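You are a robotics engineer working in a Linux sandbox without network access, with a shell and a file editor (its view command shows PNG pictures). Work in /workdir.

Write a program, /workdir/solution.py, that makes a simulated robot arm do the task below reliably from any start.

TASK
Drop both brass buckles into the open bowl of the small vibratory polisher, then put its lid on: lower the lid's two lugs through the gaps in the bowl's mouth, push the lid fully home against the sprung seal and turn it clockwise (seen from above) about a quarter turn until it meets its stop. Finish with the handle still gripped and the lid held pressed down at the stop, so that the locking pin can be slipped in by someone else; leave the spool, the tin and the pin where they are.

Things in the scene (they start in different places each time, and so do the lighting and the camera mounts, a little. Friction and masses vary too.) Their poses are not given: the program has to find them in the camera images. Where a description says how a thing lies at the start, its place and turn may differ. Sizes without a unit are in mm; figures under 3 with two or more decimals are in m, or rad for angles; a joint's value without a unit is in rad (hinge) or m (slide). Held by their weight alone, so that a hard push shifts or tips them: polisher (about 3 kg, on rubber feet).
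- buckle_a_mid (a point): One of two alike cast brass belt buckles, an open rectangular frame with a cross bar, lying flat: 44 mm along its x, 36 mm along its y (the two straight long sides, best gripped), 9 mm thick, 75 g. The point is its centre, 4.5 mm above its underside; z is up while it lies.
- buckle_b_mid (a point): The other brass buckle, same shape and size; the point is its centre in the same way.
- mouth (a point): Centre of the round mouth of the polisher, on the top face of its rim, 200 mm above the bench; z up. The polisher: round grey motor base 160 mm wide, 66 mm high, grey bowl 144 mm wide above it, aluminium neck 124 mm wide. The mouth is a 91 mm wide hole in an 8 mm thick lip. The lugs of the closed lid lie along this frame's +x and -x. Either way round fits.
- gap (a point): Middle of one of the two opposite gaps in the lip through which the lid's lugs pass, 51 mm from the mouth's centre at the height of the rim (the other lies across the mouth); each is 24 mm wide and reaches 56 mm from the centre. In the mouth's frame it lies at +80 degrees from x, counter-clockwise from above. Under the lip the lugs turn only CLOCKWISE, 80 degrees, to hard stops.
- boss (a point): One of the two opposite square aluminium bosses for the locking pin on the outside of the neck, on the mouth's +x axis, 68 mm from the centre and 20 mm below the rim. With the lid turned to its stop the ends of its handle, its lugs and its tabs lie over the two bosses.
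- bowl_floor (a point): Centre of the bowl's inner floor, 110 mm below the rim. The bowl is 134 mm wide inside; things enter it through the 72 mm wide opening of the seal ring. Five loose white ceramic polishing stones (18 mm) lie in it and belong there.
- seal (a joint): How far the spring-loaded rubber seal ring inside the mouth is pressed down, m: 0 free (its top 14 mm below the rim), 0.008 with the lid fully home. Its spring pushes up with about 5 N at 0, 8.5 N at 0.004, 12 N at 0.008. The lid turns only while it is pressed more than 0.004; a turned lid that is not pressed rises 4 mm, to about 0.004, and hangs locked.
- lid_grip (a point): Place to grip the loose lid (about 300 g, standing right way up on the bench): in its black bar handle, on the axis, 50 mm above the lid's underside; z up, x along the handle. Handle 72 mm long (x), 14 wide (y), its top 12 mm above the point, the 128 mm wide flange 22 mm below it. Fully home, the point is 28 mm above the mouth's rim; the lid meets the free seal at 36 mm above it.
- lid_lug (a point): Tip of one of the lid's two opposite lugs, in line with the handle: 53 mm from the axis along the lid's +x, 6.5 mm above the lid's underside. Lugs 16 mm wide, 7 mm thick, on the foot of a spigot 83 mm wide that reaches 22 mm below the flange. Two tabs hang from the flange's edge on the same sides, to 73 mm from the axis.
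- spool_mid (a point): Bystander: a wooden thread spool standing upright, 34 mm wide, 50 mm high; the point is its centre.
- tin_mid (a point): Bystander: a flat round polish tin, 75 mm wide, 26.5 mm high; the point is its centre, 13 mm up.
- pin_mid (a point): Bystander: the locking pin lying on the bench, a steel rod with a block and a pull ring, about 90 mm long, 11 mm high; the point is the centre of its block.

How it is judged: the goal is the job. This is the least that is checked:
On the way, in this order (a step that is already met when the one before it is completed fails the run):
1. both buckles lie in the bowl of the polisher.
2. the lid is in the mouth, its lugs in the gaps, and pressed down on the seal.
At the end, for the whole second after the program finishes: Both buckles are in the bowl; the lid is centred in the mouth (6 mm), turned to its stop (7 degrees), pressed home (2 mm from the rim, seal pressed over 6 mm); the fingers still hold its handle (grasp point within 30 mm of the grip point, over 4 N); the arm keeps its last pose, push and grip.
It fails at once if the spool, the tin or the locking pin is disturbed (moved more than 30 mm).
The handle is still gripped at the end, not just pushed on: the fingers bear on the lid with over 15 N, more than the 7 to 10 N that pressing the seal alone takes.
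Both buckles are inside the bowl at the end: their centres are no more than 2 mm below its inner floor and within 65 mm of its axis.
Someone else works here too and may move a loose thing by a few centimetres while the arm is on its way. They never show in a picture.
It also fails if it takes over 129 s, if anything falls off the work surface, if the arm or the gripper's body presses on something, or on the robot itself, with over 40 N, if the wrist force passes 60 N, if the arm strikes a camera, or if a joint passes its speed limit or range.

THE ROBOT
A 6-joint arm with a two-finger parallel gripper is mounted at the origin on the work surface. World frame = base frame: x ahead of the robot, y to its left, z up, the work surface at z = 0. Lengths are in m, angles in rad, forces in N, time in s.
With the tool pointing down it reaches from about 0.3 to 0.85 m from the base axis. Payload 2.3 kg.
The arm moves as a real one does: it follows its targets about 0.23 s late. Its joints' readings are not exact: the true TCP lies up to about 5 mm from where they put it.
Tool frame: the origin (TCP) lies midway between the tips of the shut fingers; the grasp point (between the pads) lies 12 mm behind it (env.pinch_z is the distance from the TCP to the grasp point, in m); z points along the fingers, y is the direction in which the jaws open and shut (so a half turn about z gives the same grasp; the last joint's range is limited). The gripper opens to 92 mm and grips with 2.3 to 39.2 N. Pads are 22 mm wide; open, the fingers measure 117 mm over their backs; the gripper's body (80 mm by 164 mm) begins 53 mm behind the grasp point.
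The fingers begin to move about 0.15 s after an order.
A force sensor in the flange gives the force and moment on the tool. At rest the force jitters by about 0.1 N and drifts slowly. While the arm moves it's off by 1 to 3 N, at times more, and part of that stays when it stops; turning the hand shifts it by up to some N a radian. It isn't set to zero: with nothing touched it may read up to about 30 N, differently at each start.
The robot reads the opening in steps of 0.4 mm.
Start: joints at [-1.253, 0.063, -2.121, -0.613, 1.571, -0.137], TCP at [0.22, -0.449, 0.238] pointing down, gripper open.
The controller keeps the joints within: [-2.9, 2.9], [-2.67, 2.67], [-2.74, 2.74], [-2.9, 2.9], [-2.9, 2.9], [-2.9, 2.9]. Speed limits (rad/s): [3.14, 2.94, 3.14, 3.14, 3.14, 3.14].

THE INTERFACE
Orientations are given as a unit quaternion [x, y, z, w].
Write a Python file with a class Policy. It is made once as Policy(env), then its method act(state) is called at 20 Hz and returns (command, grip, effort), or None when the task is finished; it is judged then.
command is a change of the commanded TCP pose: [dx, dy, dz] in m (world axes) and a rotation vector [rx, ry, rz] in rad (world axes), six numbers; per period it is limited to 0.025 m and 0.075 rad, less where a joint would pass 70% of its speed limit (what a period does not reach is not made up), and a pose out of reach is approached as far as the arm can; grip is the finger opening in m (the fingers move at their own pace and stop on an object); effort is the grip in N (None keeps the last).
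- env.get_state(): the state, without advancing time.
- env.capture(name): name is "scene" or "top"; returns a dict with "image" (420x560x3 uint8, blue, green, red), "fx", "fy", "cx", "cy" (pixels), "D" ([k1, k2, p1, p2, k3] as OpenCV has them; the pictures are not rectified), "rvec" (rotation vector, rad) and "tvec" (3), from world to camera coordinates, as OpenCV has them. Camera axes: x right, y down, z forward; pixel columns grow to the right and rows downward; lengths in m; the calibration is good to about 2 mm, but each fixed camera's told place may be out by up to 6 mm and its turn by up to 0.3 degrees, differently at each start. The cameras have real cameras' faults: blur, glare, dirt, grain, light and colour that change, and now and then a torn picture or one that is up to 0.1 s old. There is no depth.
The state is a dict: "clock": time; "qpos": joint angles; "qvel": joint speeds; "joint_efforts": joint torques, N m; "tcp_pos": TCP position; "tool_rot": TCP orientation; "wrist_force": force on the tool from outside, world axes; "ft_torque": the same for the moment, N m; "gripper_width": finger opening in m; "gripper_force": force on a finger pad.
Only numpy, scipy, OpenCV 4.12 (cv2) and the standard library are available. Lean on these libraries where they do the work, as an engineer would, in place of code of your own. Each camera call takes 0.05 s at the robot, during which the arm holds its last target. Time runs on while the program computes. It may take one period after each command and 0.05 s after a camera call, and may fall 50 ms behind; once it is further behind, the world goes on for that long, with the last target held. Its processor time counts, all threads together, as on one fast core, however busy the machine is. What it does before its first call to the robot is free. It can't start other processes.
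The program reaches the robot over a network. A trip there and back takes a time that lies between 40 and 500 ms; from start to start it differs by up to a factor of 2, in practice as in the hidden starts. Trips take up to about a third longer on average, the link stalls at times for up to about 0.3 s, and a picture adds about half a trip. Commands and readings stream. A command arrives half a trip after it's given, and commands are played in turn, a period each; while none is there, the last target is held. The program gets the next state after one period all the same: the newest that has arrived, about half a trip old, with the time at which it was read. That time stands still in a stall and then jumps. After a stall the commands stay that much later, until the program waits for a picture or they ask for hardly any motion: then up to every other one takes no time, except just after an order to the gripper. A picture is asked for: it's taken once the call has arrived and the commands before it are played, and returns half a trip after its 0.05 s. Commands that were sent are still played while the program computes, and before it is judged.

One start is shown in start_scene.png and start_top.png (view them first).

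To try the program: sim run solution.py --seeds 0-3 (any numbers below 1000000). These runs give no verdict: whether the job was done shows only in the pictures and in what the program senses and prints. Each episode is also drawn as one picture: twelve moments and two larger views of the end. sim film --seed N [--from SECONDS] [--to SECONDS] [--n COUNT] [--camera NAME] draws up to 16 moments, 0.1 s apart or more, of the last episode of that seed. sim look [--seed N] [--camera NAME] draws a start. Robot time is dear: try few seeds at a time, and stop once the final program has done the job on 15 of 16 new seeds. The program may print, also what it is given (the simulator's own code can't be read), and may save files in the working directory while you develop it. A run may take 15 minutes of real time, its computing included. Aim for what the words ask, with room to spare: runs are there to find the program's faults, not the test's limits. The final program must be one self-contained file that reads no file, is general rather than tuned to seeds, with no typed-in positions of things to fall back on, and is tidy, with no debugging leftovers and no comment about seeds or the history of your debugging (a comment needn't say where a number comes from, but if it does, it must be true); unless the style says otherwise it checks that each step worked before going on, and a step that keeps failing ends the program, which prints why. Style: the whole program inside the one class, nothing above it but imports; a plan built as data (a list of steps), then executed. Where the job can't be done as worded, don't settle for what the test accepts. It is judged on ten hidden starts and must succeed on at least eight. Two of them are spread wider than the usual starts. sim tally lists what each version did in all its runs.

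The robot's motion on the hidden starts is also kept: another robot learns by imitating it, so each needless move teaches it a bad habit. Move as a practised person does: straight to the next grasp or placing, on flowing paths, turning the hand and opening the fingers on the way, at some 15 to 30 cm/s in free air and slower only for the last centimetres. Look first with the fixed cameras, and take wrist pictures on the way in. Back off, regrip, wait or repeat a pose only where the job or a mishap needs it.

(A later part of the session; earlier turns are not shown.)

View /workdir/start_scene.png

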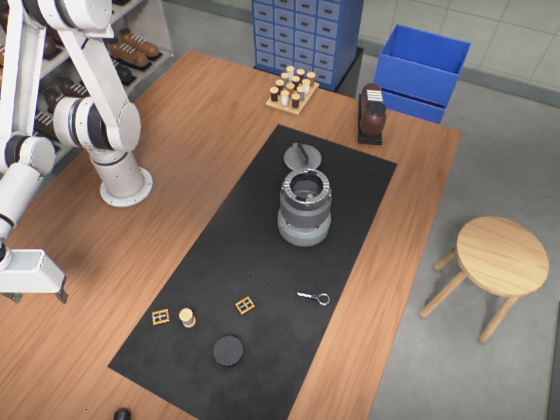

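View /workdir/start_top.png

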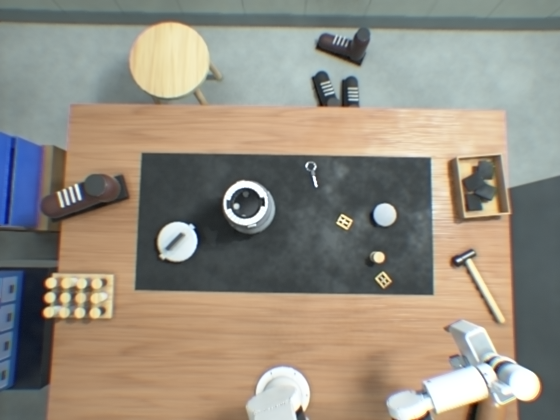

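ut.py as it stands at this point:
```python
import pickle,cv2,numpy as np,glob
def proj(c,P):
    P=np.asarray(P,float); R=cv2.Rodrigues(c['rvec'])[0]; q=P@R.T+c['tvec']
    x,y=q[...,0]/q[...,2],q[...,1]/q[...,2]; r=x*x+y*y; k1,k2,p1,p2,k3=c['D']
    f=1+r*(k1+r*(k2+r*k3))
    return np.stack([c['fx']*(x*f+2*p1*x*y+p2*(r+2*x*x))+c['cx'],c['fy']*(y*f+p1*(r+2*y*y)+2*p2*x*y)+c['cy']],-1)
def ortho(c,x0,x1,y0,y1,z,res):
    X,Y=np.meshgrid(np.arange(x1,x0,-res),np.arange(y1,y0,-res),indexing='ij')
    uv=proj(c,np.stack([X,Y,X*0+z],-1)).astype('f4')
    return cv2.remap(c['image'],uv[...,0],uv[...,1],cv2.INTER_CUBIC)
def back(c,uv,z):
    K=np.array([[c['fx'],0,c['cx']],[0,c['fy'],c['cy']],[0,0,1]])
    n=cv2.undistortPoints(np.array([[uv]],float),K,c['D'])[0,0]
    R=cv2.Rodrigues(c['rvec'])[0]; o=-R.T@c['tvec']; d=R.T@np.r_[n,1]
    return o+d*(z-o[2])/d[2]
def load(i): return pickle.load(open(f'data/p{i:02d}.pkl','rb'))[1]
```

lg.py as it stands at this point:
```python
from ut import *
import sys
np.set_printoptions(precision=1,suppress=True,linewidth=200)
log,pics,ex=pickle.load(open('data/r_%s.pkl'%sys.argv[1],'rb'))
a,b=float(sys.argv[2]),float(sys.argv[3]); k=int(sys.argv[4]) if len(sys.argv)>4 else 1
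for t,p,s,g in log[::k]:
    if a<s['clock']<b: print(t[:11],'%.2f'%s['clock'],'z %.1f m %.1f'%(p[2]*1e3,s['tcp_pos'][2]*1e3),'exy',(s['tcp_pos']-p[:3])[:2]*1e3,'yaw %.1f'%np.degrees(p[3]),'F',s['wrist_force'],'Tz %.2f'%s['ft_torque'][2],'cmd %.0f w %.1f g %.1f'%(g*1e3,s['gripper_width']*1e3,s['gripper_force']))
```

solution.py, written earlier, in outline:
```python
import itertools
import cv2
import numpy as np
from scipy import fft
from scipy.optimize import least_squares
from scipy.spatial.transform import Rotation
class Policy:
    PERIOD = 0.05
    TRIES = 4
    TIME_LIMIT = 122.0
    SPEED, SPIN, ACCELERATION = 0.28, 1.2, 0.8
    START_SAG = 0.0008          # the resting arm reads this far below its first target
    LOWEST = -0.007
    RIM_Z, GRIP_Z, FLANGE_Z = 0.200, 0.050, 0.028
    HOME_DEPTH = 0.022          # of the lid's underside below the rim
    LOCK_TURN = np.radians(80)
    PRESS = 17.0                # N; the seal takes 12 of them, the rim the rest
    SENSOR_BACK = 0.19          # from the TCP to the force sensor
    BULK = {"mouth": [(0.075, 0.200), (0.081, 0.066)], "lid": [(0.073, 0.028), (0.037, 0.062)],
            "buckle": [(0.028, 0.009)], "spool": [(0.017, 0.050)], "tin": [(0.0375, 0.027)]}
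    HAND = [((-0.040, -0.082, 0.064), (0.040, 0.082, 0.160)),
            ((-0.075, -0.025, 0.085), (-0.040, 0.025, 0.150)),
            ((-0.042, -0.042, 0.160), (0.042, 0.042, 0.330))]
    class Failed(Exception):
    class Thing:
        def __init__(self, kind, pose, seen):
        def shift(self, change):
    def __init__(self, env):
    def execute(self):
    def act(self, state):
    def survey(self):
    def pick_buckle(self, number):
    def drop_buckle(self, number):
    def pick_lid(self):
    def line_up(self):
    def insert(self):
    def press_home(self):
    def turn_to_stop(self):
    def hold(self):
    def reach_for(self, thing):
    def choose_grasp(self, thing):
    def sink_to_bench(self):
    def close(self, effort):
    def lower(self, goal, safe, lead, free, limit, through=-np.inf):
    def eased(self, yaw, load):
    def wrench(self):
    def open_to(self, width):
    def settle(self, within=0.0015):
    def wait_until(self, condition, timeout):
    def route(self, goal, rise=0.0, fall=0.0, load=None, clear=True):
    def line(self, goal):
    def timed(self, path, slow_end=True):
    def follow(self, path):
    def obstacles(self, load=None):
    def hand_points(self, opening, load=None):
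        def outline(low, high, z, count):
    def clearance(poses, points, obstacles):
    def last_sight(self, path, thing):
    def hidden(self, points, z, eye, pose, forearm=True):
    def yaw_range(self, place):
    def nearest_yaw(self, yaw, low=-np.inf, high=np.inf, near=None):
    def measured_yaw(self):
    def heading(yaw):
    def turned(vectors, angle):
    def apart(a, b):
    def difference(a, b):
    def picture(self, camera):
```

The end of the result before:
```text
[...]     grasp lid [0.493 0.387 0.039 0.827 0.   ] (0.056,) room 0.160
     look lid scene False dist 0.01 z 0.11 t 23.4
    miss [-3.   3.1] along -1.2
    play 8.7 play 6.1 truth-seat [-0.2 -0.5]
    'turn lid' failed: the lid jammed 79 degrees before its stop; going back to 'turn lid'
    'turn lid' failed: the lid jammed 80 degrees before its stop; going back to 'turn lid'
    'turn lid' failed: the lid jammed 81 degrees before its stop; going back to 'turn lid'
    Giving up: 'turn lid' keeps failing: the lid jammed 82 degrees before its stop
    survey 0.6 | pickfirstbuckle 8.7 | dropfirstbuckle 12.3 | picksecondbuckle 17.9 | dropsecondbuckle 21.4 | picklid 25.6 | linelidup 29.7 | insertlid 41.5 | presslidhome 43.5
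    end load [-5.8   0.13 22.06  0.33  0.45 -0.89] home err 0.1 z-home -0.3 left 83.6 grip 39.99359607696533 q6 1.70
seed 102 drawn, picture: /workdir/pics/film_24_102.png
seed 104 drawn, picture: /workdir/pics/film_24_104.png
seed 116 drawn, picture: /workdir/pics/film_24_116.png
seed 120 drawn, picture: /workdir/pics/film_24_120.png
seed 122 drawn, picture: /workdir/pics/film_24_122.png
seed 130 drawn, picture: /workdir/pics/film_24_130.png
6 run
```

```bash
cd /workdir; cat > an.py <<'E'
from ut import *
np.set_printoptions(precision=3,suppress=True,linewidth=200)
for id,t,b in(('654_075',8.9,(.527,-.09)),('564_005',2.4,(.532,-.321)),('493_006',12.9,(.592,-.064)),('347_408',2.2,(.341,-.29))):
    log=pickle.load(open(f'data/r_{id}.pkl','rb'))[0]
    T=np.array([l[2]['clock'] for l in log]); P=np.array([l[2]['tcp_pos'] for l in log])-[*b,0.0045]
    for tt in(t-.3,t-.05,t+.05):
        p=np.array([np.interp(tt,T,P[:,i]) for i in range(3)]); print(id,round(tt,2),p,np.linalg.norm(p).round(3),np.hypot(*p[:2]).round(3))
    print(' min before',np.linalg.norm(P[T<t-1],axis=1).min())
log=pickle.load(open('data/r_347_408.pkl','rb'))[0]
F=np.array([l[2]['wrist_force'] for l in log]); i=np.linalg.norm(F-F[0],axis=1).argmax(); print(log[i][0],log[i][2]['clock'],F[i]-F[0])
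E
python3 an.py; python3 lg.py 580_066 42.6 47.5 2
```

```text
654_075 8.6 [-0.019 -0.227  0.003] 0.228 0.228
654_075 8.85 [-0.01  -0.207  0.047] 0.212 0.207
654_075 8.95 [-0.003 -0.19   0.066] 0.201 0.19
 min before 0.2286714475663952
564_005 2.1 [-0.239 -0.099  0.197] 0.325 0.259
564_005 2.35 [-0.184 -0.075  0.166] 0.259 0.199
564_005 2.45 [-0.161 -0.066  0.154] 0.233 0.174
 min before 0.41027794992143657
493_006 12.6 [-0.053  0.033  0.269] 0.277 0.063
493_006 12.85 [-0.029  0.018  0.231] 0.233 0.034
493_006 12.95 [-0.024  0.015  0.213] 0.214 0.028
 min before 0.23124724125803675
347_408 1.9 [-0.12  -0.158  0.233] 0.306 0.199
347_408 2.15 [-0.104 -0.139  0.214] 0.275 0.173
347_408 2.25 [-0.093 -0.124  0.199] 0.252 0.155
 min before 0.3070964436807658
pick first buckle 8.3167 [-33.103  26.466  46.496]
press lid h 42.70 z 215.1 m 218.1 exy [ 1.2 -0.5] yaw 93.9 F [-7.3 -3.2  4.9] Tz 0.09 cmd 0 w 13.8 g 39.0
press lid h 42.81 z 214.8 m 217.8 exy [ 1.2 -0.5] yaw 93.9 F [-7.8 -2.8  5.6] Tz 0.09 cmd 0 w 13.8 g 39.0
press lid h 42.90 z 214.4 m 217.4 exy [ 1.2 -0.5] yaw 93.9 F [-7.4 -2.8  5.4] Tz 0.09 cmd 0 w 13.8 g 39.0
press lid h 43.01 z 214.0 m 217.0 exy [ 1.2 -0.5] yaw 93.9 F [-7.5 -2.5  5.8] Tz 0.09 cmd 0 w 13.8 g 39.1
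press lid h 43.09 z 213.9 m 216.9 exy [ 1.2 -0.5] yaw 93.9 F [-7.7 -2.3  5.5] Tz 0.09 cmd 0 w 13.8 g 39.1
press lid h 43.21 z 213.8 m 216.8 exy [ 1.3 -0.5] yaw 93.9 F [-7.6 -2.8  5.3] Tz 0.10 cmd 0 w 13.8 g 39.1
press lid h 43.29 z 213.7 m 216.7 exy [ 1.3 -0.5] yaw 93.9 F [-8.  -3.   6.5] Tz 0.08 cmd 0 w 13.8 g 39.1
press lid h 43.40 z 213.6 m 216.6 exy [ 1.4 -0.5] yaw 93.9 F [-9.4 -3.5  8.4] Tz 0.04 cmd 0 w 13.8 g 39.1
turn lid 43.52 z 214.3 m 216.5 exy [ 1.5 -0.5] yaw 93.6 F [-10.5  -4.4   9.7] Tz 0.05 cmd 0 w 13.8 g 39.1
turn lid 43.60 z 214.3 m 216.5 exy [ 1.6 -0.5] yaw 91.8 F [-10.3  -4.   10. ] Tz 0.04 cmd 0 w 13.8 g 39.2
turn lid 43.71 z 214.3 m 216.4 exy [ 1.6 -0.5] yaw 88.7 F [-11.   -4.3  10.9] Tz 0.02 cmd 0 w 13.8 g 39.2
turn lid 43.81 z 214.3 m 216.4 exy [ 1.6 -0.5] yaw 84.4 F [-11.3  -4.2  11.3] Tz 0.02 cmd 0 w 13.8 g 39.2
turn lid 43.88 z 214.3 m 216.4 exy [ 1.6 -0.4] yaw 79.8 F [-11.4  -4.4  11.1] Tz 0.08 cmd 0 w 13.8 g 39.2
turn lid 43.98 z 214.3 m 216.4 exy [ 1.6 -0.4] yaw 78.0 F [-11.4  -5.1  10.8] Tz 0.39 cmd 0 w 13.8 g 39.3
turn lid 44.11 z 214.2 m 216.5 exy [ 1.7 -0.3] yaw 80.6 F [-6.8 -3.1 11.1] Tz 0.32 cmd 0 w 13.8 g 39.2
turn lid 44.20 z 214.0 m 216.5 exy [ 1.7 -0.3] yaw 84.5 F [-6.2 -3.1  9.5] Tz 0.32 cmd 0 w 13.8 g 39.2
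turn lid 44.31 z 213.9 m 216.5 exy [ 1.7 -0.3] yaw 87.5 F [-6.2 -2.9 10.3] Tz 0.31 cmd 0 w 13.8 g 39.2
turn lid 44.41 z 213.8 m 216.5 exy [ 1.7 -0.3] yaw 89.8 F [-6.7 -2.2  9.2] Tz 0.31 cmd 0 w 13.8 g 39.2
turn lid 44.51 z 213.8 m 216.5 exy [ 1.7 -0.3] yaw 91.6 F [-7.1 -2.6  9.3] Tz 0.28 cmd 0 w 13.8 g 39.1
turn lid 44.60 z 213.7 m 216.6 exy [ 1.8 -0.2] yaw 92.9 F [-6.2 -1.   8.6] Tz -0.14 cmd 0 w 13.8 g 39.1
turn lid 44.71 z 213.7 m 216.7 exy [1.9 0. ] yaw 93.9 F [-4.1  0.6  7.4] Tz -0.17 cmd 0 w 13.8 g 39.1
turn lid 44.81 z 213.6 m 216.8 exy [2.  0.1] yaw 94.7 F [-3.9  0.3  7.2] Tz -0.16 cmd 0 w 13.8 g 39.1
turn lid 44.91 z 213.6 m 216.7 exy [2.  0.1] yaw 95.0 F [-4.4  0.2  7.6] Tz -0.18 cmd 0 w 13.8 g 39.1
turn lid 45.01 z 213.6 m 216.7 exy [2.1 0.2] yaw 95.0 F [-4.   0.6  8. ] Tz -0.18 cmd 0 w 13.8 g 39.1
turn lid 45.10 z 213.6 m 216.7 exy [2.1 0.2] yaw 95.0 F [-4.3  0.4  8.1] Tz -0.19 cmd 0 w 13.8 g 39.1
turn lid 45.18 z 213.6 m 216.7 exy [2.1 0.2] yaw 95.0 F [-4.   0.5  7.8] Tz -0.18 cmd 0 w 13.8 g 39.1
turn lid 45.31 z 213.6 m 216.7 exy [2.1 0.2] yaw 95.0 F [-3.8  0.8  8.7] Tz -0.19 cmd 0 w 13.8 g 39.1
turn lid 45.39 z 213.6 m 216.7 exy [2.2 0.2] yaw 95.0 F [-4.   0.7  8.7] Tz -0.19 cmd 0 w 13.8 g 39.1
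turn lid 45.51 z 213.6 m 216.7 exy [2.2 0.2] yaw 95.0 F [-3.9  0.5  8.4] Tz -0.18 cmd 0 w 13.8 g 39.1
turn lid 45.59 z 213.6 m 216.7 exy [2.2 0.2] yaw 95.0 F [-3.9  0.8  8.5] Tz -0.19 cmd 0 w 13.8 g 39.1
turn lid 45.71 z 213.6 m 216.7 exy [2.2 0.2] yaw 95.0 F [-3.9  1.1  8.5] Tz -0.20 cmd 0 w 13.8 g 39.1
turn lid 45.81 z 213.6 m 216.7 exy [2.2 0.2] yaw 95.0 F [-3.9  0.9  8.5] Tz -0.20 cmd 0 w 13.8 g 39.1
turn lid 45.90 z 213.6 m 216.7 exy [2.2 0.2] yaw 95.0 F [-3.9  0.9  8.3] Tz -0.21 cmd 0 w 13.8 g 39.1
turn lid 46.01 z 213.6 m 216.7 exy [2.2 0.2] yaw 95.0 F [-3.8  0.8  8.5] Tz -0.20 cmd 0 w 13.8 g 39.1
turn lid 46.11 z 213.6 m 216.7 exy [2.2 0.2] yaw 95.0 F [-4.   1.1  8.3] Tz -0.21 cmd 0 w 13.8 g 39.1
turn lid 46.21 z 213.6 m 216.7 exy [2.2 0.2] yaw 95.0 F [-4.1  1.2  8.7] Tz -0.21 cmd 0 w 13.8 g 39.1
turn lid 46.30 z 213.6 m 216.7 exy [2.2 0.2] yaw 95.0 F [-4.   1.   8.2] Tz -0.20 cmd 0 w 13.8 g 39.1
turn lid 46.40 z 213.6 m 216.7 exy [2.2 0.2] yaw 94.6 F [-3.9  1.2  8.5] Tz -0.21 cmd 0 w 13.8 g 39.1
turn lid 46.51 z 213.6 m 216.7 exy [2.1 0.2] yaw 92.9 F [-3.8  0.8  8.6] Tz -0.20 cmd 0 w 13.8 g 39.1
turn lid 46.61 z 213.6 m 216.7 exy [2.  0.2] yaw 89.8 F [-3.8  0.9  8.5] Tz -0.21 cmd 0 w 13.8 g 39.1
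turn lid 46.71 z 213.6 m 216.7 exy [2.  0.2] yaw 85.5 F [-4.2  0.8  8.5] Tz -0.21 cmd 0 w 13.8 g 39.1
turn lid 46.80 z 213.6 m 216.7 exy [1.9 0.2] yaw 80.9 F [-4.3  0.7  8.3] Tz -0.15 cmd 0 w 13.8 g 39.1
turn lid 46.90 z 213.6 m 216.7 exy [1.8 0.2] yaw 79.1 F [-4.8  0.5  8.9] Tz 0.22 cmd 0 w 13.8 g 39.1
turn lid 47.00 z 213.5 m 216.7 exy [ 1.8 -0. ] yaw 81.7 F [-6.4 -2.   8.9] Tz 0.28 cmd 0 w 13.8 g 39.1
turn lid 47.11 z 213.3 m 216.6 exy [ 1.8 -0.2] yaw 85.5 F [-6.3 -3.4  9.7] Tz 0.32 cmd 0 w 13.8 g 39.2
turn lid 47.20 z 213.2 m 216.6 exy [ 1.8 -0.2] yaw 88.5 F [-7.  -3.   9.8] Tz 0.33 cmd 0 w 13.8 g 39.2
turn lid 47.30 z 213.1 m 216.5 exy [ 1.8 -0.2] yaw 90.8 F [-6.3 -2.7 10.2] Tz 0.32 cmd 0 w 13.8 g 39.2
turn lid 47.41 z 213.1 m 216.5 exy [ 1.9 -0.2] yaw 92.5 F [-6.5 -3.5 10.1] Tz 0.28 cmd 0 w 13.8 g 39.2
```

```bash
cd /workdir; cat > hl.py <<'E'
from ut import *
from solution import Policy
np.set_printoptions(precision=1,suppress=True,linewidth=200)
class E: pinch_z=.0115
t=[]
for f in sorted(glob.glob('data/r_*.pkl')):
    log,pics,ex=pickle.load(open(f,'rb'))
    if 'truth' not in ex: continue
    pose,seat,hold,mp,seen,k=ex['line']
    P=Policy(E); P.pose=pose; P.lid_hold=hold; P.mouth=P.Thing('mouth',mp,seen); out=[]
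    for j in (k,k+2):
        v=dict(pics[j][3]); v['grey']=cv2.cvtColor(v['image'],6).astype('f4'); P.cameras['scene']=-v['R'].T@v['tvec']; P.state=pics[j][2]
        l=P.measure_held_lid(v); m,sc=P.locate(v,'mouth',seen['scene'],.012)
        out+=[((pose[:2]+seen['scene'][:2]-l[:2])-(ex['truth'][:2]-[.00015,-.00047]))*1e3,'yaw %.1f'%np.degrees(l[2]-pose[3]),'set',(pics[j][2]['tcp_pos']-pose[:3])*1e3,'m',P.difference(m,seen['scene'])*[1e3,1e3,57.3],'|']
    print(f[7:14],*out)
    im=ortho(v,l[0]-.11,l[0]+.11,l[1]-.11,l[1]+.11,pose[2]-hold['height']+.028,.0005)[:440,:440].copy()
    tr=np.r_[pose[:2]+seen['scene'][:2]-(ex['truth'][:2]-[.00015,-.00047]),pose[3]]
    for q,c in((l,(0,0,255)),(tr,(0,255,0))):
        for p in P.placed(P.models['lid'][0],q)[0]: cv2.circle(im,(int((l[1]+.11-p[1])/.0005),int((l[0]+.11-p[0])/.0005)),1,c,-1)
    t.append(im)
while len(t)%4: t.append(t[0]*0)
cv2.imwrite('pics/m.png',np.vstack([np.hstack(t[i:i+4]) for i in range(0,len(t),4)]))
E
python3 hl.py;  python3 lg.py 643_051 50.3 52.5 2
```

View /workdir/pics/m.png

```text
347_408 [-0.9  0. ] yaw 0.5 set [ 0.2 -0.5 -0. ] m [-0.2 -0.5  0.4] | [-1.  -0.3] yaw 0.2 set [ 0.1 -0.5 -0. ] m [-0.1 -0.5  0.2] |
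493_006 [0.1 0.5] yaw 1.7 set [ 0.2 -0.4  0.1] m [ -0.    0.1 -78. ] | [-1.   1.2] yaw -0.2 set [ 0.2 -0.5 -0. ] m [ -0.1  -0.1 -89.6] |
525_329 [1.6 3. ] yaw 2.8 set [ 0.1 -0.6  0.1] m [ 0.2  0.2 -0.2] | [1.6 2.7] yaw 3.2 set [ 0.1 -0.5 -0. ] m [0.1 0.3 0.1] |
564_005 [-0.2  0.2] yaw 0.0 set [ 0.2 -0.3  0.3] m [ 0.2 -0.5 62.4] | [-0.4  0.9] yaw -0.1 set [ 0.2 -0.5  0. ] m [ 0.3 -0.7 50.9] |
572_034 [-0.2 -0.5] yaw 0.2 set [ 0.1 -0.2  0.1] m [ -0.1   0.5 -83.2] | [-0.4  0.1] yaw 0.5 set [ 0.1 -0.5 -0. ] m [ -0.2   0.3 -82.6] |
580_066 [ 0.3 -0. ] yaw -0.9 set [ 0.1 -0.2  0.1] m [ 0.3  0.2 -1. ] | [0.2 0.5] yaw -0.3 set [ 0.1 -0.5 -0. ] m [ 0.1  0.2 -0.1] |
643_051 [0.7 0.2] yaw 0.1 set [ 0.1 -0.4  0.1] m [ -0.2   0.8 -20.3] | [0.4 0.6] yaw 0.1 set [ 0.2 -0.5 -0. ] m [ -0.2   0.8 -20.2] |
654_075 [-0.3 -0.3] yaw -0.8 set [ 0.  -0.3  0.2] m [ 0.2 -0.  -0.6] | [-0.7  0.3] yaw -0.8 set [ 0.1 -0.5 -0. ] m [ 0.2 -0.  -0.7] |
turn lid 50.41 z 213.9 m 216.7 exy [ 2.6 -1.4] yaw -135.3 F [ 0.9 -3.1  7.6] Tz 0.22 cmd 0 w 13.8 g 39.1
turn lid 50.49 z 213.9 m 216.7 exy [ 2.6 -1.4] yaw -136.9 F [-0.7 -1.9  8.4] Tz 0.24 cmd 0 w 13.8 g 39.1
turn lid 50.59 z 213.9 m 216.6 exy [ 2.6 -1.3] yaw -138.1 F [-1.8 -1.9  8.2] Tz 0.24 cmd 0 w 13.8 g 39.1
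turn lid 50.69 z 213.9 m 216.6 exy [ 2.5 -1.2] yaw -138.9 F [-2.8 -1.6  8.3] Tz 0.25 cmd 0 w 13.8 g 39.1
turn lid 50.73 z 213.9 m 216.6 exy [ 2.5 -1.2] yaw -139.3 F [-3.2 -0.6  8.6] Tz 0.26 cmd 0 w 13.8 g 39.1
turn lid 50.90 z 213.9 m 216.6 exy [ 2.5 -1. ] yaw -139.3 F [-3.4 -0.9  8. ] Tz 0.25 cmd 0 w 13.8 g 39.1
turn lid 50.98 z 213.9 m 216.6 exy [ 2.5 -0.9] yaw -139.3 F [-3.5 -0.6  8.2] Tz 0.26 cmd 0 w 13.8 g 39.1
turn lid 51.09 z 213.9 m 216.5 exy [ 2.5 -0.7] yaw -136.1 F [-4.8 -0.1  8.5] Tz 0.67 cmd 0 w 13.8 g 39.3
hold lid 51.19 z 213.9 m 216.4 exy [ 2.5 -0.4] yaw -136.1 F [-4.7  1.1  6.8] Tz 0.72 cmd 0 w 13.8 g 39.4
hold lid 51.27 z 213.9 m 216.3 exy [ 2.5 -0.1] yaw -136.1 F [-6.5  2.8  7.3] Tz 0.82 cmd 0 w 13.8 g 39.5
hold lid 51.38 z 213.9 m 216.3 exy [2.6 0.1] yaw -136.1 F [-8.8  4.2  7.4] Tz 0.94 cmd 0 w 13.8 g 39.8
hold lid 51.50 z 213.9 m 216.3 exy [2.7 0.1] yaw -136.1 F [-6.7  3.7  6. ] Tz 0.85 cmd 0 w 13.8 g 39.6
hold lid 51.59 z 213.9 m 216.3 exy [2.8 0.1] yaw -136.1 F [-6.8  4.1  7. ] Tz 0.48 cmd 0 w 13.8 g 39.2
hold lid 51.69 z 213.9 m 216.3 exy [2.8 0.1] yaw -136.1 F [-5.   4.2  5.9] Tz -0.10 cmd 0 w 13.8 g 39.1
hold lid 51.81 z 213.1 m 216.4 exy [2.8 0. ] yaw -136.1 F [-4.7  2.2  5.7] Tz -0.23 cmd 0 w 13.8 g 39.1
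hold lid 51.85 z 213.1 m 216.4 exy [2.8 0.1] yaw -136.1 F [-4.1  2.1  5.3] Tz -0.23 cmd 0 w 13.8 g 39.1
hold lid 52.01 z 213.1 m 216.4 exy [2.7 0. ] yaw -136.1 F [-2.9  1.8  5.4] Tz -0.22 cmd 0 w 13.8 g 39.0
hold lid 52.10 z 213.1 m 216.5 exy [ 2.6 -0. ] yaw -136.1 F [-1.6  2.   5.7] Tz -0.20 cmd 0 w 13.8 g 39.0
hold lid 52.20 z 213.1 m 216.5 exy [ 2.5 -0. ] yaw -136.1 F [-1.   1.6  5.2] Tz -0.19 cmd 0 w 13.8 g 39.0
hold lid 52.29 z 213.1 m 216.5 exy [ 2.5 -0. ] yaw -136.1 F [-1.1  2.   5.7] Tz -0.20 cmd 0 w 13.8 g 39.0
hold lid 52.36 z 213.1 m 216.5 exy [ 2.5 -0. ] yaw -136.1 F [-1.2  2.   6.1] Tz -0.19 cmd 0 w 13.8 g 39.0
```

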